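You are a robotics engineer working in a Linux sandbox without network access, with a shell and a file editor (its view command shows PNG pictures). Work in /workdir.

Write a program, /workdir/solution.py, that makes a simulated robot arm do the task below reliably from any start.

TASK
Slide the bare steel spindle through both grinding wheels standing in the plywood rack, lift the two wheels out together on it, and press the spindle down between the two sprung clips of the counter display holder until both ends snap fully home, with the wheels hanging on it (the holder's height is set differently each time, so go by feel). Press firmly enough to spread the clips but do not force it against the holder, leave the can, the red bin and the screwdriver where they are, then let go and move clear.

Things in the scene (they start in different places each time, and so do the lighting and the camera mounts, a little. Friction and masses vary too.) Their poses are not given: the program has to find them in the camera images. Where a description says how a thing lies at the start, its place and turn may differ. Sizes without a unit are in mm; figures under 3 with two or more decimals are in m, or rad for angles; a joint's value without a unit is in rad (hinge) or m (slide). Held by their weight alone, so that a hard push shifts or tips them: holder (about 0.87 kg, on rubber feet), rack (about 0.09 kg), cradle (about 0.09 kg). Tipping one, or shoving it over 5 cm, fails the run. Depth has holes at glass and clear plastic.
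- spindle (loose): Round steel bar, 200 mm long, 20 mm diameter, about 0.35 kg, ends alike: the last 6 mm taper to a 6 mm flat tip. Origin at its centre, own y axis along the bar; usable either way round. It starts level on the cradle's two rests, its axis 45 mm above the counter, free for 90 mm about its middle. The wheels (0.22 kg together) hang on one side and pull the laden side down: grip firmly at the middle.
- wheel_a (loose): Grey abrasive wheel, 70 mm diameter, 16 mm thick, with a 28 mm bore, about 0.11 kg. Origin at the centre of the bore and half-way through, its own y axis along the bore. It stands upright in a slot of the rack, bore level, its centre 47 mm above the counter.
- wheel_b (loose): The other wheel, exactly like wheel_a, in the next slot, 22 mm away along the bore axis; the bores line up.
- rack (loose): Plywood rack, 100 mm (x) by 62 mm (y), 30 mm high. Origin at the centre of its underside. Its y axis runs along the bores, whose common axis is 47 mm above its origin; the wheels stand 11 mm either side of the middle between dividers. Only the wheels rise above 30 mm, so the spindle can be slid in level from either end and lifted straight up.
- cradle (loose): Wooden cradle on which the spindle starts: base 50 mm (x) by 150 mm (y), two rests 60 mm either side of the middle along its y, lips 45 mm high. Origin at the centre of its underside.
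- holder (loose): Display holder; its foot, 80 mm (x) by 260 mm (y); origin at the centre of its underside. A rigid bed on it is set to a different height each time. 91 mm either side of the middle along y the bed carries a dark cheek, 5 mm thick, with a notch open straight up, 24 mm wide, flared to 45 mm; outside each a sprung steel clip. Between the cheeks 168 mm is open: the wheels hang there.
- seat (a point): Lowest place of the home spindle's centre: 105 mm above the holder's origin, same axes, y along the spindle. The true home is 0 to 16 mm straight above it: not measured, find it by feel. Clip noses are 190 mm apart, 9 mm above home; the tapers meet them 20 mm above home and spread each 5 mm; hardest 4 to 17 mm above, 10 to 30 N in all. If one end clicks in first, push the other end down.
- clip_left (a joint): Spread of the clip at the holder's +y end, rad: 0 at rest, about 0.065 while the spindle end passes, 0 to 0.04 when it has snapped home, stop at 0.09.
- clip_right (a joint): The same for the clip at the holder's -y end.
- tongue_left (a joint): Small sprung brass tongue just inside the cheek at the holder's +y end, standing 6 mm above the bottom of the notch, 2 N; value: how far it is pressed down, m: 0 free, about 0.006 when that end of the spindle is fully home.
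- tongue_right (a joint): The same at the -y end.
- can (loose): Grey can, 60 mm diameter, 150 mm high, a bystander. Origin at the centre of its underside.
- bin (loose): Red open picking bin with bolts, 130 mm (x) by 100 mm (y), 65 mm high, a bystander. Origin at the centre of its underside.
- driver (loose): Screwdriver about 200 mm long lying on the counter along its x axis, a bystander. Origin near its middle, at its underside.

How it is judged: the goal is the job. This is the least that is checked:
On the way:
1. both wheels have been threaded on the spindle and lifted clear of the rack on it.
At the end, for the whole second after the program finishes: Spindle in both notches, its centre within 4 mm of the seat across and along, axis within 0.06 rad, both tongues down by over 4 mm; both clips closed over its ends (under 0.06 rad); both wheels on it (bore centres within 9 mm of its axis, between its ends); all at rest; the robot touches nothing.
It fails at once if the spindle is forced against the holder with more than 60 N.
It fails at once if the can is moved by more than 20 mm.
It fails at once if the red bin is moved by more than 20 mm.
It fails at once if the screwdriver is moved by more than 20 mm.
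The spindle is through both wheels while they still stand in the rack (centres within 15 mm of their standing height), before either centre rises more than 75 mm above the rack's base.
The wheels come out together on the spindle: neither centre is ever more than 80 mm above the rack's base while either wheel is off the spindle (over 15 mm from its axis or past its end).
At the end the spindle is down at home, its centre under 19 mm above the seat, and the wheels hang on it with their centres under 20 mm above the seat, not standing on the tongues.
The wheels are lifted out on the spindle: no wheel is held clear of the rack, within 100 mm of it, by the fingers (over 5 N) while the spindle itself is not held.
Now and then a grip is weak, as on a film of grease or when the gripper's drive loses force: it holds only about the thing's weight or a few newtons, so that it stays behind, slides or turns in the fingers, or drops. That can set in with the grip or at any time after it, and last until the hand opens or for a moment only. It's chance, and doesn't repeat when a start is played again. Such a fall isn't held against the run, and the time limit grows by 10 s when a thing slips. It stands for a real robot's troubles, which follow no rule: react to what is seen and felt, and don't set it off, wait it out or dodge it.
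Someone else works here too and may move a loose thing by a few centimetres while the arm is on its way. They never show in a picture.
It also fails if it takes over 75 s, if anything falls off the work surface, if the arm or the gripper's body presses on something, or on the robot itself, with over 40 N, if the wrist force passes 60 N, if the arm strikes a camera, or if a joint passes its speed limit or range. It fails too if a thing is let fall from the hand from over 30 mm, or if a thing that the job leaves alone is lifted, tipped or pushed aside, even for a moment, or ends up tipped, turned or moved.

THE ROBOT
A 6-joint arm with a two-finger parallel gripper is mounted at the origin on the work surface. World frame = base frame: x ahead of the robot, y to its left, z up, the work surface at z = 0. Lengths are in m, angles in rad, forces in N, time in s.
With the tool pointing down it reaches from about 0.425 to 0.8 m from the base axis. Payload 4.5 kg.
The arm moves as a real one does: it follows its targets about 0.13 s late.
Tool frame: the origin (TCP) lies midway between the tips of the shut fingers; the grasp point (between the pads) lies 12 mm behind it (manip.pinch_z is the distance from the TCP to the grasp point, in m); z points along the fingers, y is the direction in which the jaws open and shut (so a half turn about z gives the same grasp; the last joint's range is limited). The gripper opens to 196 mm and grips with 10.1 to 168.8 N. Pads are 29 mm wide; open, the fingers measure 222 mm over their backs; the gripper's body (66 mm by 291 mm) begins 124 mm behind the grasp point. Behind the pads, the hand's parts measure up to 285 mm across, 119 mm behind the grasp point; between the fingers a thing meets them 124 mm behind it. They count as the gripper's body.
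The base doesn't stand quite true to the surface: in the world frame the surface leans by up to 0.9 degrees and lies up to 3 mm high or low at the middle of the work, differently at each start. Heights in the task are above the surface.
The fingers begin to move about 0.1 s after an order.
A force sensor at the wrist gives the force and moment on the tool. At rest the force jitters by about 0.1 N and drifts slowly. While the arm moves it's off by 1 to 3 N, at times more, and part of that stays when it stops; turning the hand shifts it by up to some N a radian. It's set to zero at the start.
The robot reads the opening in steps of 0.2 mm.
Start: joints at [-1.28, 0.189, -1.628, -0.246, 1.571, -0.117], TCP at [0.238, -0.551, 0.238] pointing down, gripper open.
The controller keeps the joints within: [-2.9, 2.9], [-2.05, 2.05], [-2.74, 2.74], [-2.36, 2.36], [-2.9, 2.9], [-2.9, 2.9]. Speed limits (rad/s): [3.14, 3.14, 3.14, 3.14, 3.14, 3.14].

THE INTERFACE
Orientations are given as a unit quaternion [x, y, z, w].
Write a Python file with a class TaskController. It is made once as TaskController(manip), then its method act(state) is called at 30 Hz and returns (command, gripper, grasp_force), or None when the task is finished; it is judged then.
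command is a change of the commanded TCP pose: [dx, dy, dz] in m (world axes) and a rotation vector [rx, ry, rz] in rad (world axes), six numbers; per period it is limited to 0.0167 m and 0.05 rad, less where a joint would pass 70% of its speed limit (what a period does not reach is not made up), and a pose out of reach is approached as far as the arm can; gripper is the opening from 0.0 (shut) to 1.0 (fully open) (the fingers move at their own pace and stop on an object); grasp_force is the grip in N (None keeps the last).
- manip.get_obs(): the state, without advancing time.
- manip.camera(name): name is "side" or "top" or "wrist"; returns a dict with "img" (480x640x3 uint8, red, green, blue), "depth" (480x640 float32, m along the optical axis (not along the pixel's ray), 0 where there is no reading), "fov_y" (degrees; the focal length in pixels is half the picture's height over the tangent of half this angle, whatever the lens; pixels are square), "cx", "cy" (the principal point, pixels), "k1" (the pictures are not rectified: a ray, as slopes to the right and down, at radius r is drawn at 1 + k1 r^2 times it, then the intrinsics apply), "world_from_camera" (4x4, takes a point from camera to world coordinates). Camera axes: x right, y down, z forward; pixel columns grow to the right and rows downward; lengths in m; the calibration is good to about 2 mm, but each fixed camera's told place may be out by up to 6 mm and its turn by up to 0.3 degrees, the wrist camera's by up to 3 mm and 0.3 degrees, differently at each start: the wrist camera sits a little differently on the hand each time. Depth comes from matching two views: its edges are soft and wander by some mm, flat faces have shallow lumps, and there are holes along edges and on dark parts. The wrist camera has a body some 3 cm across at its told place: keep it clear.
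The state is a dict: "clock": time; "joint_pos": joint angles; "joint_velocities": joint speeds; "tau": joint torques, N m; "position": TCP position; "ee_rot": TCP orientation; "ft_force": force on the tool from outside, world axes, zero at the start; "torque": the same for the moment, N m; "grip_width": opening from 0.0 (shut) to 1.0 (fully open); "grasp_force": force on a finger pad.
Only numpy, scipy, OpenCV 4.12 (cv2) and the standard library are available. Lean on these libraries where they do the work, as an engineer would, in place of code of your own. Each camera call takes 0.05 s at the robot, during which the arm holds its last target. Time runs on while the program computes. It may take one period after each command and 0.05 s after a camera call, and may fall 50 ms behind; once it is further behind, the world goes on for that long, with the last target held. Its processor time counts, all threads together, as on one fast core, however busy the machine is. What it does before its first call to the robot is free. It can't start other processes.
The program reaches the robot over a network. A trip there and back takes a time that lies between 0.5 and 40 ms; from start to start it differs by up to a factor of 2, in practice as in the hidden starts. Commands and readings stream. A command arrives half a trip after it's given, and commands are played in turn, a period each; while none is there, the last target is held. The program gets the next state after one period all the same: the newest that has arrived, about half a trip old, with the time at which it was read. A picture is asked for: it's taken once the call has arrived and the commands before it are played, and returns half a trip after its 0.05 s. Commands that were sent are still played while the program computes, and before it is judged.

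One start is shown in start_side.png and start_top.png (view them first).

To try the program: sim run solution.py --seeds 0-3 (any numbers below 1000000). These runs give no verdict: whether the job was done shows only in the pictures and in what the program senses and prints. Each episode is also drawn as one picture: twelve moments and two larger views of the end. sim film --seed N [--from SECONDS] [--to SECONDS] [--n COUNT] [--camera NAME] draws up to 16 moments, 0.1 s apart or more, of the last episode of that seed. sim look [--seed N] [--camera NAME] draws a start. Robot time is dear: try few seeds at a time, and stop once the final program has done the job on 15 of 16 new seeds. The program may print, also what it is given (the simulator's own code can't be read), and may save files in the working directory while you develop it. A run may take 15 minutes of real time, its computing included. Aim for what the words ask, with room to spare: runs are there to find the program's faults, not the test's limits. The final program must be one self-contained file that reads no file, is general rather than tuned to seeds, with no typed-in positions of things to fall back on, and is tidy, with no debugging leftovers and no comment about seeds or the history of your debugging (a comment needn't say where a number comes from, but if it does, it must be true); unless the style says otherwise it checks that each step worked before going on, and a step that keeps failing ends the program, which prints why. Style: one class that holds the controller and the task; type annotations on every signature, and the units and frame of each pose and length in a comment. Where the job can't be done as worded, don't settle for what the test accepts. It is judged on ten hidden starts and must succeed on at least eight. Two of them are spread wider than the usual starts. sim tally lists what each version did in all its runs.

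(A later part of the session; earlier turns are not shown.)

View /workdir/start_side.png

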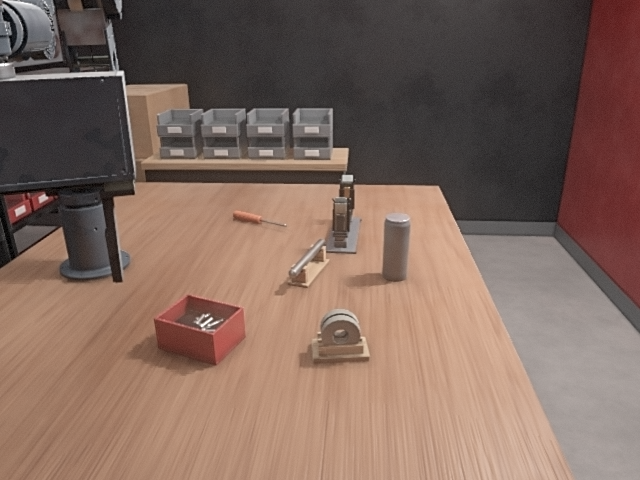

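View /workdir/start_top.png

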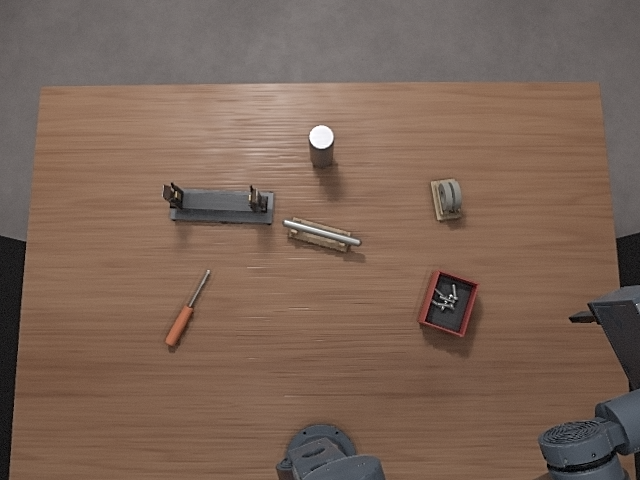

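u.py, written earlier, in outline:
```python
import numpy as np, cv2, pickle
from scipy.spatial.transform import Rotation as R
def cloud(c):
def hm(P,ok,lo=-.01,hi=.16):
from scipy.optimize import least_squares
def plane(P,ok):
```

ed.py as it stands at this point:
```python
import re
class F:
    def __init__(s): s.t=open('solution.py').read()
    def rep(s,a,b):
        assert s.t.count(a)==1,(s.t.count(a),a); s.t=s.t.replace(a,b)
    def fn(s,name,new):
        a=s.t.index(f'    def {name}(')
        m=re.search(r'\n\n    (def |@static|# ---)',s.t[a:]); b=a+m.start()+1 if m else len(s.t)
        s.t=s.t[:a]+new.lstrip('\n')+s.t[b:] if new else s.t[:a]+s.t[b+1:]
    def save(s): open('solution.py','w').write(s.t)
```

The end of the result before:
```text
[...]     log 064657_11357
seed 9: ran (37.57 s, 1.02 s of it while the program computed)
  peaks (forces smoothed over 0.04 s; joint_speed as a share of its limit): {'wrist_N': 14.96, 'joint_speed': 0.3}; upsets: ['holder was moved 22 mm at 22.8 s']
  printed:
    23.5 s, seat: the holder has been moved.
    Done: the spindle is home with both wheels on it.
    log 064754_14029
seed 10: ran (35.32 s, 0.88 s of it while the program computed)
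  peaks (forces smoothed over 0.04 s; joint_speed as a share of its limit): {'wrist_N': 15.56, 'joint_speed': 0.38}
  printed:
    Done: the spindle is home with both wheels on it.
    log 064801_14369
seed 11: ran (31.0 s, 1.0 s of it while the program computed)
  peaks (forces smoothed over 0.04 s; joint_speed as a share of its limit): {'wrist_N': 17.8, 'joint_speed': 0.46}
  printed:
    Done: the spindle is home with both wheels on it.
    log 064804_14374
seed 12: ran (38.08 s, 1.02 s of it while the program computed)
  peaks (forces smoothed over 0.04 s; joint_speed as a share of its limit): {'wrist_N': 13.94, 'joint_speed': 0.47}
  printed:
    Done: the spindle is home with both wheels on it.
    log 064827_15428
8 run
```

```bash
cd /workdir; grep -v -e plate -e press -e tip data/064657_11359.txt; python3 -c "
from u import *
log,_,_=pickle.load(open('data/064657_11359.pkl','rb'))
for s,t,h in log:
  if 18.5<s['clock']<22: print(round(s['clock'],2),round(s['position'][2],4),s['ft_force'].round(1),s['torque'].round(2),round(s['grip_width']*196,1),round(s['grasp_force'],1))
" | awk 'NR%2'; sim film --seed 6 --from 18 --to 33 --n 16 --camera wrist; for f in data/06465*.txt data/0647*.txt data/0648*.txt; do echo $f; grep -e home -e side $f | cut -c1-70; done
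```

```text
0.00 STEP explore
0.00 search rack 0.0273
0.00 search holder 0.097
0.00 search spindle 0.0564 1264. [0.488  0.02   0.0456 1.3963 0.     0.    ]
0.36 STEP fetch
3.52 spindle [ 0.49    0.0201  0.0448 -1.7682  0.0021  0.0031] 0.2 [-0.0024 -0.0012]
4.97 spindle [ 0.4908  0.0218  0.0449 -1.7665  0.0007  0.0023] 0.14 [0.0012]
6.67 shut 0.0187 107.8807
7.30 grip [ 0.0001  0.0002 -0.0006  0.0039  0.0027  0.0001] 0.001 6218.
7.30 STEP thread
7.30 side 0.035 0.6205 0.
7.30 side 0. 0.4688 0.
12.73 grip [ 0.      0.0004 -0.0005  0.0018  0.0032 -0.    ] 0.0002 6080.
12.73 search rack 0.0929
12.73 locate rack [ 0.5104 -0.1601  0.0045  1.8361 -0.0083  0.0081] 0.121
12.73 side 0.035 0.6162 0.
14.07 grip [ 0.      0.0002 -0.0005  0.0048  0.0029 -0.0001] 0.0001 6145.
14.07 locate rack [ 0.5104 -0.1609  0.0047  1.8374 -0.0089  0.0076] 0.121
15.71 grip [ 0.0002  0.0004 -0.0005  0.0012  0.0037 -0.    ] 0.0002 6259.
15.71 locate rack [ 0.5104 -0.1612  0.0047  1.8421 -0.0087  0.0076] 0.121
19.32 grip [0.0002 0.0003 0.0006 0.0049 0.0177 0.0002] 0.0006 3190.
19.32 locate rack [ 0.5106 -0.1605  0.0044  1.8387 -0.0086  0.0083] 0.121
19.89 grip [ 0.     -0.0006 -0.0011  0.019   0.0856  0.0019] 0.008 2989.
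21.80 STEP fetch
23.37 spindle [ 0.5204 -0.2002  0.0371  1.8345 -0.2715 -0.0044] 0.07 [-0.0019]
23.37 search spindle 0.0597 518. [ 0.524  -0.2     0.0376  1.885  -0.2637  0.    ]
23.37 spindle [ 0.521  -0.2006  0.0363  1.8431 -0.2804  0.0109] 0.17 [-0.0017]
23.37 locate rack [ 0.511  -0.1626  0.0044  1.8374 -0.0088  0.0078] 0.121
24.57 spindle [ 0.5216 -0.2023  0.0362  1.8407 -0.2794  0.013 ] 0.11 [-0.0021]
26.64 shut 0.0186 129.9963
26.64 grip [-0.0022 -0.0001  0.0001  0.0094  0.0031 -0.    ] 0.0024 2878.
26.64 STEP thread
27.98 grip [-0.0021 -0.0002  0.0007  0.0097  0.0118 -0.    ] 0.0003 3124.
27.98 locate rack [ 0.5111 -0.1631  0.0044  1.8408 -0.0085  0.0083] 0.121
28.62 grip [-0.0021  0.      0.0007  0.0064  0.0141  0.0003] 0.0005 3188.
29.63 grip [-0.0022  0.0002  0.0004  0.0032  0.0103  0.0001] 0.0004 3116.
29.63 wheels [0.024 0.026 0.028 0.03  0.032 0.034 0.036 0.038 0.046 0.048 0.05  0.052 0.054 0.056 0.058 0.06 ]
29.63 STEP seat
32.53 grip [-0.0022  0.0001  0.0008  0.0049  0.016  -0.0001] 0.0005 3082.
32.53 locate holder [ 0.5869  0.2598  0.0041  1.6804 -0.0079  0.0144] 0.121
35.04 grip [-0.0015  0.0006  0.0006  0.0011  0.0128  0.0001] 0.0008 3110.
35.04 locate holder [ 0.5867  0.2583  0.0044  1.674  -0.0081  0.0146] 0.121
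35.04 shift [ 0.0005 -0.0014  0.0003]
35.04 wheels [0.024 0.026 0.028 0.03  0.032 0.034 0.036 0.038 0.046 0.048 0.05  0.052 0.054 0.056 0.058 0.06 ]
41.57 STEP fetch
43.07 spindle [0.5865 0.2584 0.1211 1.673  0.0003 0.0004] 0.17 []
43.07 locate holder [ 0.5867  0.2591  0.0045  1.6793 -0.0083  0.014 ] 0.121
43.07 home [ 0.0008 -0.0003] [0.0001 0.0001] [0.024 0.026 0.028 0.03  0.032 0.034 0.036 0.038 0.046 0.048 0.05  0.052 0.054 0.056 0.058 0.06 ]
18.52 0.0408 [-1.3 -2.  -3. ] [-0.08  0.01 -0.1 ] 18.7 107.9
18.59 0.0408 [-1.1 -2.3 -3. ] [-0.07  0.02 -0.11] 18.7 107.9
18.66 0.0408 [-1.3 -2.5 -3.1] [-0.08  0.01 -0.11] 18.7 107.9
18.73 0.0409 [-1.3 -2.3 -3. ] [-0.07  0.03 -0.1 ] 18.7 107.9
18.79 0.0408 [-1.5 -2.3 -2.8] [-0.07  0.02 -0.1 ] 18.7 107.9
18.86 0.0408 [-1.5 -2.5 -3.2] [-0.07  0.02 -0.1 ] 18.7 107.9
18.93 0.0409 [-1.6 -2.3 -3.1] [-0.06  0.02 -0.1 ] 18.7 107.9
18.99 0.0409 [-1.4 -2.3 -3. ] [-0.07  0.03 -0.1 ] 18.7 107.9
19.06 0.0409 [-1.5 -2.3 -3.1] [-0.08  0.03 -0.12] 18.7 107.9
19.12 0.0409 [-1.4 -2.5 -3. ] [-0.09  0.01 -0.1 ] 18.7 107.9
19.19 0.0409 [-1.3 -2.5 -3.1] [-0.09  0.02 -0.11] 18.7 107.9
19.26 0.0409 [-1.3 -2.5 -3.1] [-0.09  0.02 -0.1 ] 18.7 107.9
19.32 0.0409 [-1.3 -2.5 -3.1] [-0.09 -0.   -0.1 ] 18.7 107.9
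19.46 0.0409 [-1.3 -2.4 -3.6] [-0.08  0.02 -0.1 ] 18.7 107.9
19.52 0.0415 [-1.2 -2.6 -3.7] [-0.11 -0.02 -0.09] 18.7 107.9
19.59 0.0436 [-0.8 -2.6 -6.1] [-0.18 -0.11 -0.11] 18.7 107.9
19.66 0.0475 [-1.6 -1.6 -5.4] [-0.06  0.04 -0.09] 18.7 107.9
19.73 0.0515 [-1.3 -1.9 -4.3] [-0.1   0.01 -0.1 ] 18.6 130.0
19.79 0.0539 [-1.  -2.5 -4.7] [-0.16 -0.03 -0.09] 18.6 130.0
19.86 0.0546 [-1.3 -2.2 -5.4] [-0.14 -0.   -0.09] 18.6 130.0
20.0 0.0546 [-1.4 -2.2 -5.6] [-0.16 -0.01 -0.1 ] 18.6 130.0
20.07 0.0547 [-1.4 -2.2 -5.6] [-0.17 -0.02 -0.09] 18.6 130.0
20.13 0.0547 [-1.8 -1.8 -5.4] [-0.09  0.06 -0.09] 18.6 130.0
20.2 0.0544 [-1.2 -2.2 -4.2] [-0.12 -0.02 -0.09] 18.6 130.0
20.27 0.0527 [-1.3 -2.1 -4.7] [-0.11 -0.01 -0.08] 18.6 130.0
20.33 0.05 [-1.7 -2.  -5.4] [-0.11  0.03 -0.1 ] 18.6 130.0
20.4 0.0472 [-1.9 -2.  -3.6] [-0.07  0.08 -0.09] 18.6 130.0
20.47 0.0449 [-1.1 -2.2 -2.9] [-0.1  -0.01 -0.08] 18.6 130.0
20.53 0.043 [-1.6 -2.4 -3.2] [-0.1   0.01 -0.09] 18.6 130.0
20.6 0.0417 [-1.5 -2.5 -3.3] [-0.09  0.02 -0.11] 18.6 130.0
20.67 0.0413 [-1.4 -2.5 -3.1] [-0.09  0.01 -0.1 ] 18.6 130.0
20.73 0.0411 [-1.3 -2.4 -2.9] [-0.09  0.01 -0.09] 18.6 130.0
20.8 0.0411 [-1.3 -2.4 -2.9] [-0.09  0.01 -0.09] 18.6 130.0
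20.87 0.041 [-1.3 -2.5 -2.8] [-0.1   0.   -0.09] 18.6 130.0
20.93 0.041 [-1.3 -2.5 -2.9] [-0.09  0.01 -0.1 ] 18.6 130.0
21.0 0.041 [-1.5 -2.4 -2.9] [-0.09  0.01 -0.1 ] 18.6 130.0
21.07 0.0409 [-1.3 -2.4 -2.9] [-0.09  0.02 -0.1 ] 18.6 130.0
21.13 0.0409 [-1.3 -2.4 -3. ] [-0.1  0.  -0.1] 18.6 130.0
21.2 0.0409 [-1.3 -2.5 -2.9] [-0.09  0.01 -0.1 ] 18.6 130.0
21.27 0.041 [-1.3 -2.5  0.6] [-0.11  0.   -0.1 ] 23.4 0.0
21.33 0.041 [-1.5 -2.4  0.3] [-0.09  0.03 -0.1 ] 35.7 0.0
21.4 0.0411 [-1.2 -2.5  0.4] [-0.09  0.01 -0.1 ] 43.4 0.0
21.47 0.0411 [-1.2 -2.5  0.3] [-0.09  0.02 -0.1 ] 45.4 0.0
21.53 0.041 [-1.3 -2.4  0.3] [-0.08  0.02 -0.1 ] 45.9 0.0
21.6 0.0411 [-1.3 -2.5  0.4] [-0.09  0.02 -0.09] 45.9 0.0
21.67 0.0411 [-1.4 -2.4  0.3] [-0.08  0.01 -0.1 ] 46.1 0.0
21.73 0.041 [-1.3 -2.5  0.3] [-0.09  0.02 -0.1 ] 46.1 0.0
21.8 0.041 [-1.3 -2.4  0.3] [-0.09  0.01 -0.09] 46.1 0.0
21.87 0.041 [-1.1 -2.6  0.5] [-0.1  0.  -0.1] 46.1 0.0
21.93 0.041 [-1.4 -1.9 -1.4] [-0.08  0.01 -0.09] 46.1 0.0
picture: /workdir/pics/part_1_6.png
data/064657_11355.txt
7.35 side 0.035 0.7449 0.
7.35 side 0.035 0.5712 0.
9.57 side 0.035 0.5889 0.
32.15 home [-0.001   0.0005] [0.0002 0.0002] [0.024 0.026 0.028 0.03  
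data/064657_11357.txt
6.34 side 0.035 0.7069 0.
6.34 side 0.0315 0.6569 0.
8.31 side 0.035 0.6421 0.
32.27 home [0.0006 0.0001] [-0.0004 -0.0004] [0.022 0.024 0.026 0.028 
data/064657_11359.txt
7.30 side 0.035 0.6205 0.
7.30 side 0. 0.4688 0.
12.73 side 0.035 0.6162 0.
43.07 home [ 0.0008 -0.0003] [0.0001 0.0001] [0.024 0.026 0.028 0.03  
data/064657_11361.txt
6.15 side 0.035 0.6299 0.
6.15 side 0.035 0.789 0.
9.11 side 0.035 0.7783 0.
28.95 home [0.0006 0.0006] [-0.0002  0.0001] [0.022 0.024 0.026 0.028 
data/064754_14029.txt
7.17 side 0.035 0.7334 0.
7.17 side 0.035 0.6821 0.
9.53 side 0.035 0.6593 0.
36.12 home [0.0003 0.0002] [-0.0005 -0.0003] [0.026 0.028 0.03  0.032 
data/064801_14369.txt
7.43 side 0.035 0.6927 0.
7.43 side 0.035 0.7386 0.
9.82 side 0.035 0.7312 0.
33.84 home [-0.0005 -0.0006] [-0.0005 -0.0004] [0.024 0.026 0.028 0.03
data/064804_14374.txt
6.77 side 0.0082 0.5647 0.
6.77 side 0.035 0.6525 0.
9.47 side 0.035 0.6599 0.
29.54 home [0.0012 0.0002] [-0.0001 -0.0003] [0.022 0.024 0.026 0.028 
data/064827_15428.txt
7.70 side 0.019 0.6127 0.
7.70 side 0.0093 0.4872 0.
12.92 side 0.0227 0.6162 0.
36.60 home [0.0009 0.    ] [-0.0002 -0.0002] [0.026 0.028 0.03  0.032
```

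View /workdir/pics/part_1_6.png

```bash
cd /workdir; python3 -c "
from u import *
import glob
for f in sorted(glob.glob('data/06*.pkl')):
  log,_,sh=pickle.load(open(f,'rb'))
  o=[];p=-9
  for s,t,h in log:
    if abs(s['grasp_force']-p)>3: p=s['grasp_force'];o.append((round(s['clock'],1),round(p),round(s['grip_width']*196,1)))
  print(f,round(sh,4),o)
"; grep grip data/06*.txt | awk '{print}' | cut -c13- | awk '$(NF-1)>0.0008'; sim tally
```

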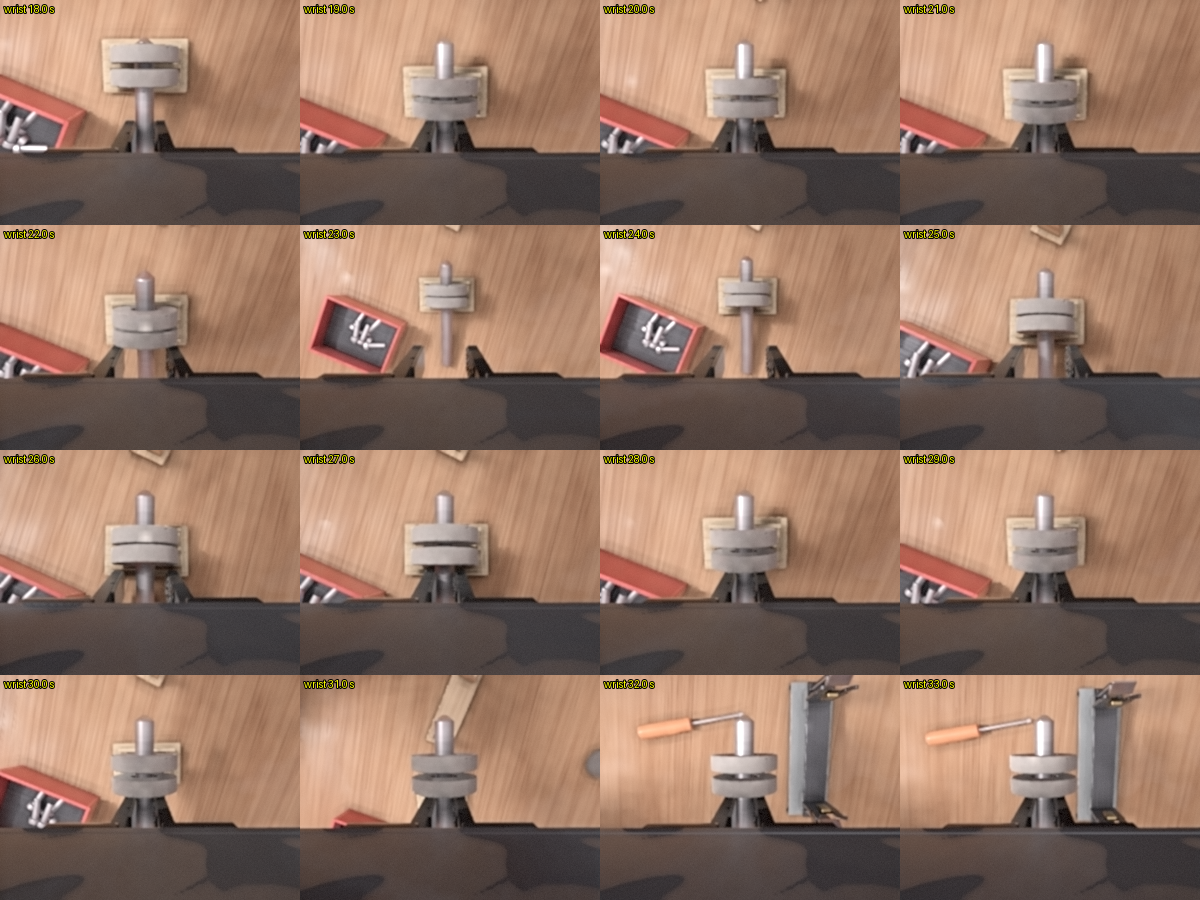

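```text
data/064524_6050.pkl 0.0007 [(0.0, 0, 196.0), (6.1, 130, 18.6), (30.5, 9, 19.5), (30.6, 0, 23.4)]
data/064524_6051.pkl 0.0005 [(0.0, 0, 196.0), (6.7, 130, 18.6), (29.8, 9, 19.5), (29.9, 0, 23.4)]
data/064524_6052.pkl 0.0003 [(0.0, 0, 196.0), (6.7, 130, 18.6), (29.6, 8, 19.6), (29.6, 0, 23.4)]
data/064524_6053.pkl -0.0019 [(0.0, 0, 196.0), (5.9, 130, 18.6), (27.3, 8, 19.6), (27.3, 0, 23.4)]
data/064657_11355.pkl 0.0008 [(0.0, 0, 196.0), (6.3, 4, 20.2), (6.3, 130, 18.6), (29.9, 0, 20.4)]
data/064657_11357.pkl -0.0008 [(0.0, 0, 196.0), (5.3, 130, 18.6), (30.4, 8, 19.6), (30.5, 0, 23.4)]
data/064657_11359.pkl 0.0009 [(0.0, 0, 196.0), (6.3, 130, 18.6), (6.5, 113, 18.7), (6.5, 109, 18.7), (19.7, 130, 18.6), (21.2, 8, 19.6), (21.3, 0, 23.4), (26.2, 130, 18.6), (41.2, 8, 19.6), (41.2, 0, 23.4)]
data/064657_11361.pkl -0.0006 [(0.0, 0, 196.0), (5.1, 130, 18.6), (27.1, 8, 19.6), (27.1, 0, 23.4)]
data/064754_14029.pkl 0.0014 [(0.0, 0, 196.0), (6.1, 130, 18.6), (34.1, 8, 19.6), (34.1, 0, 23.4)]
data/064801_14369.pkl -0.0017 [(0.0, 0, 196.0), (6.4, 130, 18.6), (31.6, 8, 19.6), (31.6, 0, 23.4)]
data/064804_14374.pkl 0.0015 [(0.0, 0, 196.0), (5.7, 130, 18.6), (27.7, 8, 19.5), (27.7, 0, 23.4)]
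data/064827_15428.pkl -0.0003 [(0.0, 0, 196.0), (6.7, 130, 18.6), (34.7, 9, 19.5), (34.8, 0, 23.4)]
6050.txt:7.16 grip [-0.0003  0.0005 -0.0008 -0.0056  0.0031 -0.0001] 0.0012 6129.
6050.txt:19.02 grip [ 0.0006  0.0003 -0.0004 -0.0033  0.0114 -0.0001] 0.001 3123.
6051.txt:7.75 grip [-0.0001  0.0005 -0.0008  0.0053 -0.0008  0.0001] 0.0012 6225.
6052.txt:7.72 grip [ 0.0011  0.0005 -0.0006 -0.0007  0.0029 -0.    ] 0.0015 6370.
6053.txt:6.94 grip [ 0.0002  0.0006 -0.0006 -0.0029  0.0014  0.0001] 0.0009 6178.
6053.txt:21.70 grip [ 0.0012 -0.0006 -0.      0.0157  0.0114  0.0006] 0.0011 3131.
11355.txt:7.35 grip [-0.0001  0.0009 -0.0006 -0.0124 -0.0019  0.0002] 0.0009 6203.
11357.txt:21.07 grip [-0.001   0.001   0.     -0.0146  0.0099 -0.0005] 0.0013 3105.
11359.txt:7.30 grip [ 0.0001  0.0002 -0.0006  0.0039  0.0027  0.0001] 0.001 6218.
11359.txt:19.89 grip [ 0.     -0.0006 -0.0011  0.019   0.0856  0.0019] 0.008 2989.
11359.txt:26.64 grip [-0.0022 -0.0001  0.0001  0.0094  0.0031 -0.    ] 0.0024 2878.
14029.txt:7.17 grip [-0.0003  0.0002 -0.0008  0.0031 -0.0016 -0.0001] 0.0009 6130.
14369.txt:7.43 grip [-0.      0.0004 -0.0009  0.0029  0.0011  0.0001] 0.0013 6258.
14369.txt:25.11 grip [ 0.0008  0.0016 -0.0004 -0.0117  0.0112 -0.0002] 0.001 3209.
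15428.txt:7.70 grip [-0.001   0.0003 -0.0008 -0.0015  0.0026 -0.    ] 0.0015 6215.
15428.txt:12.92 grip [ 0.0004  0.0003 -0.0008 -0.0003  0.0027 -0.    ] 0.0014 6245.
15428.txt:14.35 grip [ 0.0008 -0.0001 -0.0008  0.007   0.0033  0.0001] 0.0018 6174.
15428.txt:16.09 grip [ 0.0004  0.0005 -0.0008 -0.0037  0.0045 -0.0001] 0.0014 6286.
15428.txt:20.30 grip [ 0.0004  0.0005 -0.0001 -0.0043  0.0124 -0.0001] 0.0015 3095.
15428.txt:21.23 grip [ 0.0004  0.0002 -0.0001  0.0021  0.0141  0.    ] 0.0015 3145.
15428.txt:22.60 grip [ 0.0004 -0.0002  0.0001  0.0078  0.0168  0.0002] 0.0015 3087.
15428.txt:25.76 grip [ 0.0002 -0.0005 -0.0003  0.0114  0.0124  0.0002] 0.0013 2953.
15428.txt:28.38 grip [ 0.0011 -0.0001 -0.      0.0055  0.0168  0.0001] 0.0022 3083.
version 1, p0.py: 1 runs, on seeds 0; peak wrist force 0 N, highest fall 0 mm, largest shift of a thing to be left alone 0 mm
version 2, p1.py: 1 runs, on seeds 0; peak wrist force 4 N, highest fall 0 mm, largest shift of a thing to be left alone 0 mm
version 3, dbg.py: 1 runs, on seeds 0; peak wrist force 15 N, highest fall 1 mm, largest shift of a thing to be left alone 0 mm
version 4, dbg.py: 4 runs, on seeds 1-4; peak wrist force 18 N, highest fall 1 mm, largest shift of a thing to be left alone 0 mm
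version 5, dbg.py: 8 runs, on seeds 5-12; peak wrist force 18 N, highest fall 1 mm, largest shift of a thing to be left alone 3 mm
The program as it stands hasn't run.
```

```bash
cd /workdir; grep -v -e plate -e press data/064827_15428.txt | cut -c1-130; ls -t pics | head -12; python3 -c "
from u import *
import glob
ims=[]
for f in sorted(glob.glob('data/06465*.p0')+glob.glob('data/0647*.p0')+glob.glob('data/0648*.p0')):
  p=pickle.load(open(f,'rb'));ims.append(p[2][2]['img'][:340,:,::-1])
cv2.imwrite('m.png',np.vstack([np.hstack(ims[i*2:i*2+2]) for i in range(4)]))"; cp pics/film_*_12.png m2.png
```

View /workdir/m2.png

View /workdir/m.png

```text
0.00 STEP explore
0.00 search rack 0.0298
0.00 search holder 0.0672
0.00 search spindle 0. 1341. [0.528  0.016  0.0442 1.6755 0.     0.    ]
0.33 STEP fetch
3.49 tip -0.0863 -0.0934 -0.0033
3.49 tip 0.1 0.1066 -0.0034
3.49 spindle [ 0.5279  0.0162  0.0451 -1.4723 -0.0002  0.    ] 0.19 [0.0073 0.0059]
5.00 tip 0.0953 0.1006 -0.0001
5.00 spindle [ 0.5285  0.0097  0.0451 -1.4664  0.0003 -0.0007] 0.14 [0.0005]
7.07 shut 0.0186 129.9997
7.70 tip 0.0949 0.0997 -0.001
7.70 grip [-0.001   0.0003 -0.0008 -0.0015  0.0026 -0.    ] 0.0015 6215.
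7.70 STEP thread
7.70 side 0.019 0.6127 0.
7.70 side 0.0093 0.4872 0.
12.92 tip 0.0953 0.1 0.0003
12.92 grip [ 0.0004  0.0003 -0.0008 -0.0003  0.0027 -0.    ] 0.0014 6245.
12.92 search rack 0.1179
12.92 locate rack [ 0.5073 -0.1798  0.0044  1.7668  0.0046 -0.0089] 0.121
12.92 side 0.0227 0.6162 0.
14.35 tip 0.0953 0.1001 0.0007
14.35 grip [ 0.0008 -0.0001 -0.0008  0.007   0.0033  0.0001] 0.0018 6174.
14.35 locate rack [ 0.5076 -0.1811  0.0045  1.7684  0.0049 -0.0091] 0.121
16.09 tip 0.095 0.0998 0.0006
16.09 grip [ 0.0004  0.0005 -0.0008 -0.0037  0.0045 -0.0001] 0.0014 6286.
16.09 locate rack [ 0.5076 -0.1816  0.0044  1.767   0.005  -0.0092] 0.121
20.30 tip 0.0956 0.1004 -0.
20.30 grip [ 0.0004  0.0005 -0.0001 -0.0043  0.0124 -0.0001] 0.0015 3095.
20.30 locate rack [ 0.5073 -0.1801  0.004   1.7651  0.0052 -0.0087] 0.121
21.23 tip 0.0956 0.1004 0.
21.23 grip [ 0.0004  0.0002 -0.0001  0.0021  0.0141  0.    ] 0.0015 3145.
22.60 tip 0.0955 0.1003 0.0001
22.60 grip [ 0.0004 -0.0002  0.0001  0.0078  0.0168  0.0002] 0.0015 3087.
22.60 wheels [0.024 0.026 0.028 0.03  0.032 0.034 0.036 0.038 0.04  0.046 0.048 0.05  0.052 0.054 0.056 0.058 0.06  0.062]
22.60 STEP seat
25.76 tip 0.0957 0.1005 -0.0003
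25.76 grip [ 0.0002 -0.0005 -0.0003  0.0114  0.0124  0.0002] 0.0013 2953.
25.76 search holder 0.0831
25.76 locate holder [ 0.595   0.3062  0.0011  1.8069  0.0044 -0.0033] 0.1112
28.38 tip 0.0956 0.1004 0.0013
28.38 grip [ 0.0011 -0.0001 -0.      0.0055  0.0168  0.0001] 0.0022 3083.
28.38 locate holder [ 0.5952  0.3057  0.0013  1.807   0.0044 -0.0031] 0.1112
28.38 shift [ 0.0002 -0.0005  0.0003]
28.38 wheels [0.024 0.026 0.028 0.03  0.032 0.034 0.036 0.038 0.04  0.046 0.048 0.05  0.052 0.054 0.056 0.058 0.06  0.062]
35.10 STEP fetch
36.60 spindle [ 0.5945  0.3055  0.111   1.8042 -0.0003  0.0002] 0.18 []
36.60 locate holder [ 0.5948  0.3063  0.0016  1.8093  0.0046 -0.0035] 0.1112
36.60 home [0.0009 0.    ] [-0.0002 -0.0002] [0.026 0.028 0.03  0.032 0.034 0.036 0.038 0.046 0.048 0.05  0.052 0.054 0.056 0.058 
part_1_6.png
film_15_12.png
film_15_11.png
film_15_10.png
film_15_9.png
film_15_8.png
film_15_7.png
film_15_6.png
film_15_5.png
film_7_4.png
film_7_3.png
film_7_2.png
```

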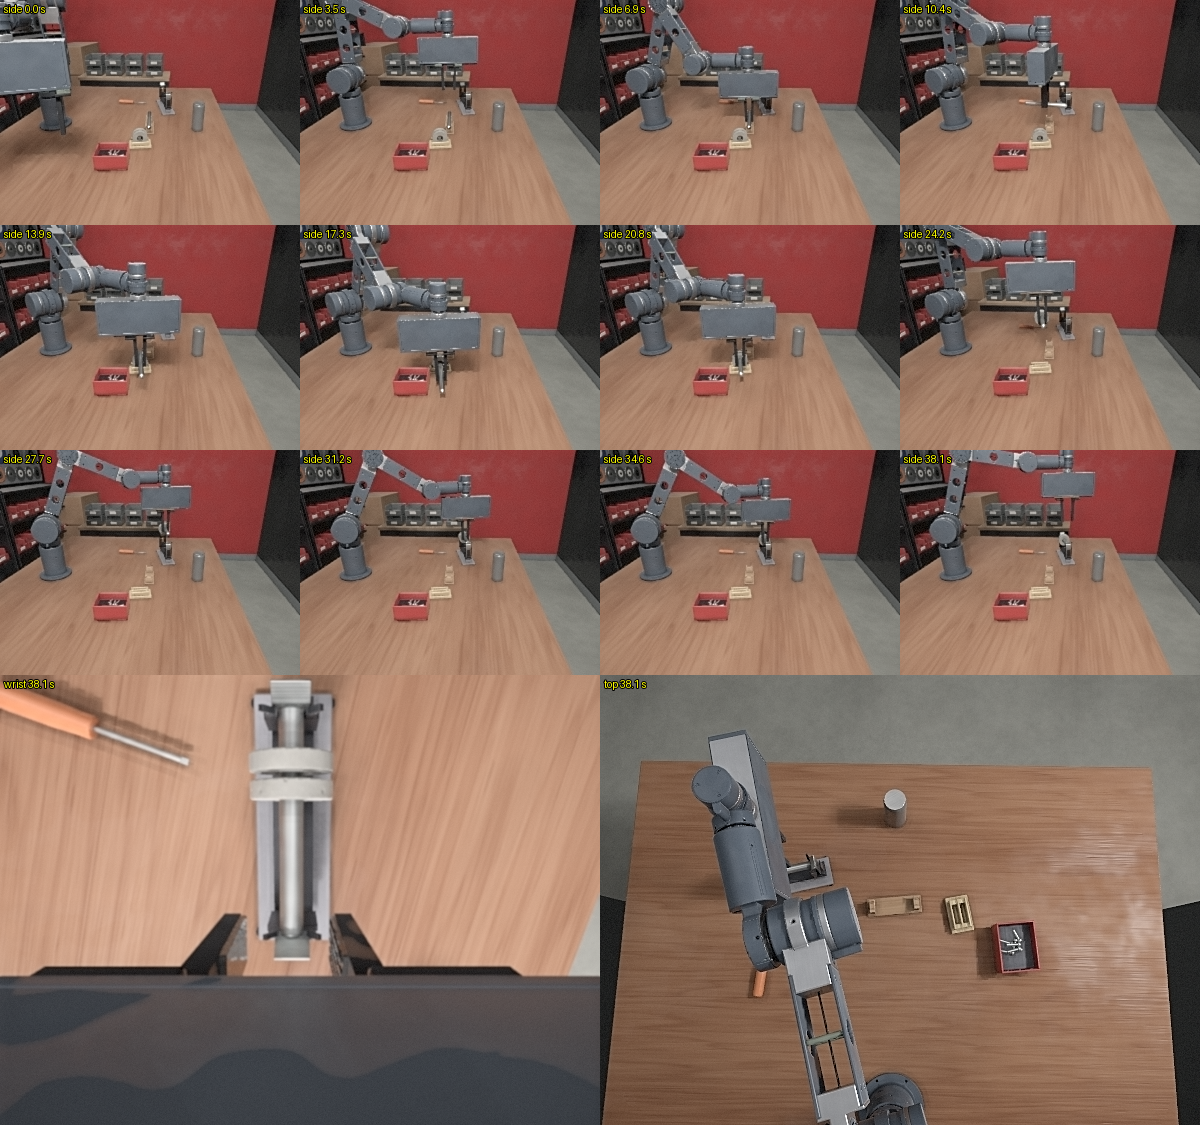

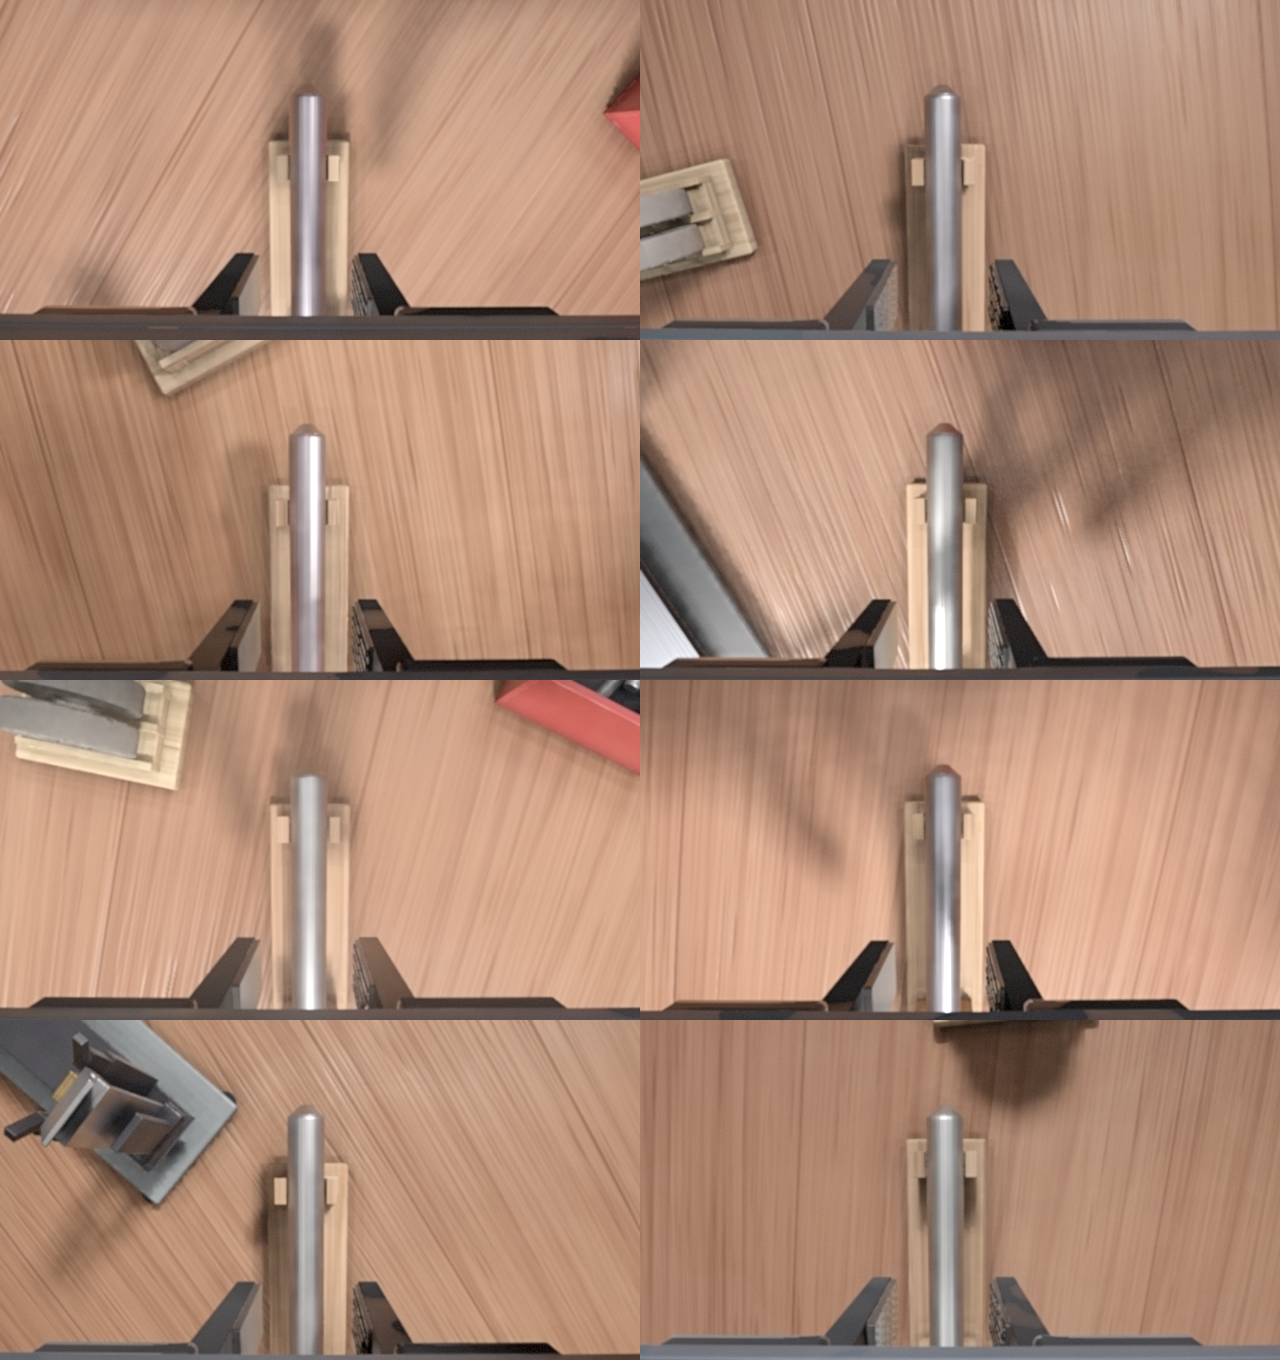

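```bash
cd /workdir; cat > t1.py <<'E'
from u import *
import glob,sys
for tag in sys.argv[1:]:
  print(tag)
  P=sum([pickle.load(open(f,'rb')) for f in sorted(glob.glob(f'data/{tag}.p?'))],[])
  for n,st,c,held,poses in P:
    Q,ok=cloud(c);im=c['img'].astype(float)
    red=(im[...,0]>1.7*im[...,1])&ok&(Q[...,2]>.060)&(Q[...,2]<.075)
    if n=='wrist' and red.sum()>200:
        q=Q[red][:,:2]
        print(round(st['clock'],1),red.sum(),st['position'],[round(np.quantile(q@np.array(d),.995)*1000,1) for d in ([1,0],[.7,.7],[0,1],[.7,-.7])])
E
python3 t1.py 064657_11359 064827_15428
```

```text
064657_11359
12.7 3513 [ 0.5377 -0.2498  0.1728] [np.float64(451.6), np.float64(151.8), np.float64(-219.4), np.float64(536.1)]
14.1 3065 [ 0.5465 -0.2885  0.1032] [np.float64(453.2), np.float64(152.1), np.float64(-230.7), np.float64(537.4)]
15.7 3527 [ 0.546  -0.2888  0.0401] [np.float64(453.5), np.float64(153.2), np.float64(-233.7), np.float64(538.5)]
19.3 2112 [ 0.5218 -0.2003  0.0409] [np.float64(452.1), np.float64(156.5), np.float64(-222.4), np.float64(476.6)]
19.9 2448 [ 0.5218 -0.2002  0.0546] [np.float64(453.3), np.float64(154.2), np.float64(-221.3), np.float64(480.0)]
23.4 3096 [ 0.538  -0.2536  0.2024] [np.float64(451.9), np.float64(152.1), np.float64(-219.7), np.float64(535.7)]
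24.6 745 [ 0.5248 -0.2118  0.0725] [np.float64(454.5), np.float64(153.8), np.float64(-228.6), np.float64(491.3)]
26.6 1016 [ 0.5209 -0.1997  0.0293] [np.float64(455.4), np.float64(155.0), np.float64(-224.4), np.float64(482.5)]
28.0 2099 [ 0.5219 -0.2017  0.0399] [np.float64(451.7), np.float64(155.1), np.float64(-222.1), np.float64(477.0)]
28.6 2438 [ 0.5218 -0.2018  0.0538] [np.float64(453.1), np.float64(154.0), np.float64(-221.3), np.float64(480.3)]
29.6 2385 [ 0.5219 -0.2018  0.0899] [np.float64(453.8), np.float64(153.7), np.float64(-217.9), np.float64(487.1)]
064827_15428
12.9 1807 [ 0.5218 -0.2632  0.1703] [np.float64(473.3), np.float64(142.7), np.float64(-269.2), np.float64(520.3)]
14.3 3455 [ 0.5323 -0.3083  0.1053] [np.float64(478.2), np.float64(142.1), np.float64(-270.6), np.float64(547.7)]
16.1 2469 [ 0.5334 -0.3098  0.0423] [np.float64(481.2), np.float64(143.0), np.float64(-269.9), np.float64(563.9)]
22.6 554 [ 0.5154 -0.2211  0.0917] [np.float64(467.3), np.float64(148.3), np.float64(-254.7), np.float64(507.6)]
```

```bash
cd /workdir; python3 -c "
from u import *
import glob
for tag,t in (('064524_6050',5.0),('064524_6052',1.8),('064657_11357',20.7),('064754_14029',22.8)):
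  log,_,sh=pickle.load(open(f'data/{tag}.pkl','rb'))
  P=pickle.load(open(f'data/{tag}.p0','rb'));h=[p[4]['holder'] for p in P if p[1]['clock']<t and p[4]] or [P[1][4]['holder']]
  s=min(log,key=lambda l:abs(l[0]['clock']-t))[0];d=s['position']-h[-1][:3,3];print(d,np.linalg.norm(d))
"
python3 - <<'E'
from ed import F
f=F()
f.fn('find_tip','''
    def find_tip(self, view: View, pose: Array, end: float) -> Optional[float]:
        """Spindle x (m) of the tip just past the bar's last point at x = end; pose: counter.

        None if something covers that end. The taper mirrors the counter, so colour is no help."""
        past = self.lattice(end + np.sign(end) * np.array([0.011, 0.014]), [0], 0.0)
        past = self.outside(pose, past)
        distance = self.inside(view.camera, past)[:, 2]
        if not np.all(self.sample(view, view.depth, past) > distance + 0.004):
            return None
        return end + np.sign(end) * (0.0028 + 0.01 * distance[0])  # the taper, and depth's smear
''')
f.fn('fit_bar','''
    def fit_bar(self, points: Array, pose: Array) -> tuple[Array, Array]:
        """Refine the spindle's axis on points (m, same frame as the pose).

        Returns the pose and the points that lie on the bar (m, spindle frame)."""
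        for reach in (0.019, 0.014, 0.0125):  # m from the axis
            local = self.inside(pose, points)
            x, y, z = local.T
            covered = np.unique(np.rint(x[(abs(y) < 0.008) & (z > 0.024) & (z < 0.045)] / 0.002))
            smeared = np.isin(np.rint(x / 0.002), np.add.outer(covered, np.arange(-3, 4)))
            local = local[(np.hypot(y, z) < reach) & (z > 0.002) & (abs(x) < 0.13) & ~smeared]
            x, y, z = local[abs(local[:, 0]) < 0.088].T
            if len(x) < 100:
                return pose, np.empty((0, 3))
            fit = least_squares(
                lambda p: np.hypot(y - p[0] - p[2] * x, z - p[1] + p[3] * x) - BAR_RADIUS,
                np.zeros(4), loss="soft_l1", f_scale=0.0006, x_scale=[1e-3, 1e-3, 1e-2, 1e-2])
            change = self.pose(0, *fit.x)
            pose, local = pose @ change, self.inside(change, local)
        return pose, local[abs(np.hypot(local[:, 1], local[:, 2]) - BAR_RADIUS) < 0.0015]
''')
f.fn('check_grip','''
    def check_grip(self, view: View, fresh: bool = False) -> None:
        """Measure the spindle in the hand; take the pose over if it is fresh or has moved."""
        points = self.inside(view.hand, view.solid)
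        points = points[(points[:, 0] > PAD_HALF + 0.004) & (abs(points[:, 1]) < 0.012)
                        & (np.linalg.norm(points, axis=1) < 0.16)]
        x, _, z = points[abs(points[:, 1]) < 0.002].T
        rises, pitches = self.lattice(np.arange(-0.012, 0.02, 0.002), np.arange(-0.7, 0.7, 0.02)).T
        above = np.outer(np.sin(pitches), x) + np.cos(pitches)[:, None] * (z - rises[:, None])
        votes = (abs(above - BAR_RADIUS) < 0.0015).sum(axis=1) * (1 - 0.3 * abs(pitches))
        guess = self.pose(self.held[0, 3], 0, rises[votes.argmax()], pitch=pitches[votes.argmax()])
        pose, bar = self.fit_bar(points, guess)
        if len(bar) < 200:
            self.slipped = True
            raise RuntimeError("the spindle cannot be seen in the hand")
        tip = self.find_tip(view, view.hand @ pose, np.quantile(bar[:, 0], 0.998))
        seen = np.outer(np.quantile(bar[:, 0], [0.05, 0.95]), [1, 0, 0])  # m, spindle frame
        x, _, z, _, pitch, _ = self.coords(pose @ self.pose(0.0 if tip is None else tip - BAR_HALF))
        pose = self.pose(x, self.outside(pose, seen)[:, 1].mean(), z, pitch=pitch)  # jaws square it
        moved = np.linalg.norm(self.outside(pose, seen) - self.outside(self.held, seen), axis=1).max()
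        self.note("grip", self.coords(pose), moved, len(bar), str(tip))
        if fresh or moved > 0.0025:
            self.held = pose
        if moved > (0.006 if fresh else 0.0025):
            print(f"The spindle has slipped {1000 * moved:.0f} mm in the fingers.")
            self.slipped = True
''')
f.save()
E
cat > t2.py <<'E'
from u import *
import glob,sys,solution as S
from types import SimpleNamespace as NS
class C(S.TaskController):
    def note(s,*a):
        if a[0]=='grip': s.o.append(np.r_[a[1][:3]*1000,a[1][4]*1000,a[2]*1000])
        if a[0]=='spindle': print('   sp',a[2],np.array(a[3])*1000)
for f in sorted(glob.glob('data/06*.pkl')):
  log,tm,sh=pickle.load(open(f,'rb'));P=sum([pickle.load(open(g,'rb')) for g in sorted(glob.glob(f[:-3]+'p?'))],[])
  c=C(NS(pinch_z=.0115,camera=lambda n:shot));c.told_mount=tm;c.mount_shift=sh;c.o=[]
  for i,(n,st,shot,held,poses) in enumerate(P):
    c.state=st;c.held=held
    if n!='wrist':continue
    v=c.look()
    if held is not None: c.check_grip(v)
    elif i in(1,len(P)-1): c.find_spindle(v,poses['spindle'])
  print(f);print(np.array(c.o).T.round(1))
E
python3 t2.py
```

```text
[-0.1845  0.0835  0.0587] 0.21086832469938074
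[-0.1913 -0.0375  0.2198] 0.2937464296623662
[0.     0.003  0.1921] 0.19207635365803424
[-0.0024  0.0024  0.1898] 0.18980987713389874
   sp 0.2 [-1.1281 -1.2407]
   sp 0.16 []
data/064524_6050.pkl
[[-0.8 -0.5 -0.5 -0.6 -0.1 -0.4  0.4 -0.1 -0.1]
 [ 0.2  0.1  0.2  0.1 -0.2  0.1 -0.  -0.2  0.1]
 [-0.8 -1.1 -1.1 -1.  -0.7 -1.7 -1.7 -0.9 -1.4]
 [ 3.1  0.2 -0.3  0.8  4.1 -6.  -5.9  5.  -1.3]
 [ 1.4  0.3  0.3  0.4  0.4  0.2  0.8  0.4  0.4]]
   sp 0.2 [1.4902 1.6253]
   sp 0.16 []
data/064524_6051.pkl
[[ -0.6  -0.6  -0.6  -0.2  -0.5  -0.4  -0.4   0.   -0.4]
 [  0.8   0.8   0.7   0.8   1.    0.8   1.    0.9   0.9]
 [ -0.8  -0.7  -0.6  -0.7  -1.6  -1.3  -0.7  -0.7  -0.8]
 [ -0.8   1.5   2.3   2.2 -10.1  -4.1   3.7   3.9   2.7]
 [  1.3   0.5   0.5   0.3   0.4   0.4   0.5   0.4   0.4]]
   sp 0.2 [-2.0165 -0.3115]
   sp 0.16 []
data/064524_6052.pkl
[[ 1.5  0.7  0.7  1.1  1.6  1.5  1.5  1.4  1.4]
 [ 0.4  0.5  0.4  0.5  0.6  0.5  0.7  0.4  0.5]
 [-0.6 -0.8 -0.7 -0.8 -0.4 -0.1  0.   0.2 -0.1]
 [ 2.9  1.5  2.9  1.5  6.2 12.1 14.6 15.3 11.8]
 [ 1.8  0.4  0.4  0.1  0.5  0.5  0.6  0.4  0.4]]
   sp 0.19 [-4.9445 -5.283 ]
   sp 0.16 []
data/064524_6053.pkl
[[ 0.7  0.7  0.7  0.6  1.1  0.9  1.1  1.1  0.8]
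 [ 0.5  0.6  0.4  0.4  0.6  0.6  0.4  0.4  0.7]
 [-0.6 -0.6 -0.6 -0.6 -0.5 -0.6 -1.  -0.1 -0.3]
 [ 1.4  2.1  3.   3.1  4.   4.7 -1.4 10.   6.7]
 [ 1.1  0.5  0.5  0.4  0.9  0.8  0.9  0.9  0.7]]
   sp 0.2 [-1.4803  0.5137]
   sp 0.16 []
data/064657_11355.pkl
[[ -0.4  -0.2  -0.2  -0.3   0.2  -0.1  -0.1  -0.2  -0. ]
 [  0.2   0.2   0.2   0.1   0.2   0.    0.1   0.1   0. ]
 [ -0.6  -0.4  -0.5  -0.6  -2.   -1.7  -1.2  -1.1  -1.1]
 [ -1.9   1.   -0.5  -2.3 -20.3 -13.8  -6.5  -7.1  -5.4]
 [  0.7   0.5   0.4   0.5   0.5   0.3   0.4   0.3   0.3]]
   sp 0.2 [8.0713 8.9165]
   sp 0.16 []
data/064657_11357.pkl
[[-0.1 -0.1 -0.6 -0.1  0.3  0.2  0.6  0.2  0.1  0.2  0.2]
 [ 0.2  0.2  0.3  0.1  0.  -0.   0.   0.2 -0.1 -0.1  0.2]
 [-0.7 -0.7 -0.6 -0.7 -0.4  0.3  0.2  0.1  0.5 -0.1  0.3]
 [-1.2 -2.3 -0.7 -0.   3.6 14.2 12.4 11.5 15.7  8.8 13.5]
 [ 0.7  0.3  0.7  0.3  0.2  0.5  0.6  0.4  0.5  0.4  0.4]]
   sp 0.2 [0.6772 2.9142]
The spindle has slipped 8 mm in the fingers.
   sp 0.16 []
data/064657_11359.pkl
[[-0.2 -0.2 -0.5 -0.2 -0.1  0.1 -2.3 -1.8 -1.7 -2.  -2.  -2. ]
 [ 0.4  0.5  0.5  0.5  0.7  0.9  0.4  0.6  0.5  0.4  0.5  0.6]
 [-0.6 -0.5 -0.5 -0.5 -0.  -0.7  0.1  0.8  0.7  0.9  1.5  1.8]
 [ 2.7  3.2  3.   3.7 10.4 90.1  3.1 13.5 14.7 17.  25.6 28.1]
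 [ 0.9  0.3  0.5  0.3  0.3  8.3  2.3  0.5  0.8  0.7  0.8  0.7]]
   sp 0.19 [3.9237 4.8879]
   sp 0.16 []
data/064657_11361.pkl
[[ 0.1 -0.1 -0.1  0.2  0.3  0.6 -0.   0.4  0.6]
 [ 0.2  0.3  0.2  0.2  0.2  0.2  0.1  0.2  0.1]
 [-0.4 -0.5 -0.3 -0.5 -0.7  0.3  0.1  0.4  0. ]
 [ 0.6 -0.2  2.5  0.5 -3.7 11.2  8.7 13.4  8.2]
 [ 0.5  0.6  0.6  0.3  0.1  0.4  0.5  0.4  0.4]]
   sp 0.19 [-3.9577 -3.7582]
   sp 0.16 []
data/064754_14029.pkl
[[-0.2 -0.2 -0.1 -0.1 -0.   0.6  0.3  0.3  0.2 -0.1  0.2]
 [ 0.4  0.4  0.4  0.5  0.5  0.4  0.4  0.5  0.4  0.5  0.4]
 [-0.8 -0.7 -0.9 -0.8 -1.4 -0.7 -0.4 -1.2 -1.  -1.2 -1.2]
 [-1.6  1.5 -1.5 -0.3 -6.6  3.8  8.7 -2.3 -1.1 -3.8 -3.3]
 [ 0.9  0.2  0.3  0.2  0.3  1.   0.8  0.7  0.6  0.3  0.6]]
   sp 0.19 [-3.7909 -3.3502]
   sp 0.16 []
data/064801_14369.pkl
[[-0.1  0.2 -0.2  0.3  0.3  0.3  0.3  0.7  0.5]
 [ 0.6  0.7  0.8  0.7  0.6  0.6  0.6  0.6  0.6]
 [-0.9 -1.2 -1.2 -1.1 -1.1 -1.7 -1.9 -1.3 -2. ]
 [ 1.1 -0.5 -1.5  0.4  1.1 -5.3 -7.3 -0.8 -9.1]
 [ 1.2  0.4  0.4  0.4  0.4  0.5  0.5  0.8  0.6]]
   sp 0.19 [3.4409 5.8797]
   sp 0.2 [1.8832 4.3237]
   sp 0.16 []
data/064804_14374.pkl
[[ 0.2 -0.1  0.1  0.1  0.1  0.2  0.5  0.1  0.2]
 [ 0.1  0.3  0.1  0.1  0.3  0.2  0.4  0.3  0.3]
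 [-0.5 -0.6 -0.5 -0.5  0.1 -0.2  0.1 -0.   0.4]
 [ 2.2  1.3  1.5  2.2  9.8  9.  12.6 11.5 16.2]
 [ 0.8  0.4  0.2  0.2  0.2  0.3  0.5  0.4  0.4]]
   sp 0.19 [-6.4429 -6.8248]
   sp 0.16 []
data/064827_15428.pkl
[[-0.1  0.3  0.3 -0.   0.7  0.4  0.6  0.8  0.7]
 [ 0.2  0.3  0.3  0.3  0.2  0.5  0.5  0.5  0.3]
 [-0.8 -0.8 -0.8 -0.8 -1.  -0.9 -0.2 -1.9 -0.9]
 [ 2.6  3.1  3.5  4.5  0.7  3.6 12.3 -8.8  4.5]
 [ 1.1  1.3  1.4  1.   1.7  1.5  1.7  1.9  1.7]]
```

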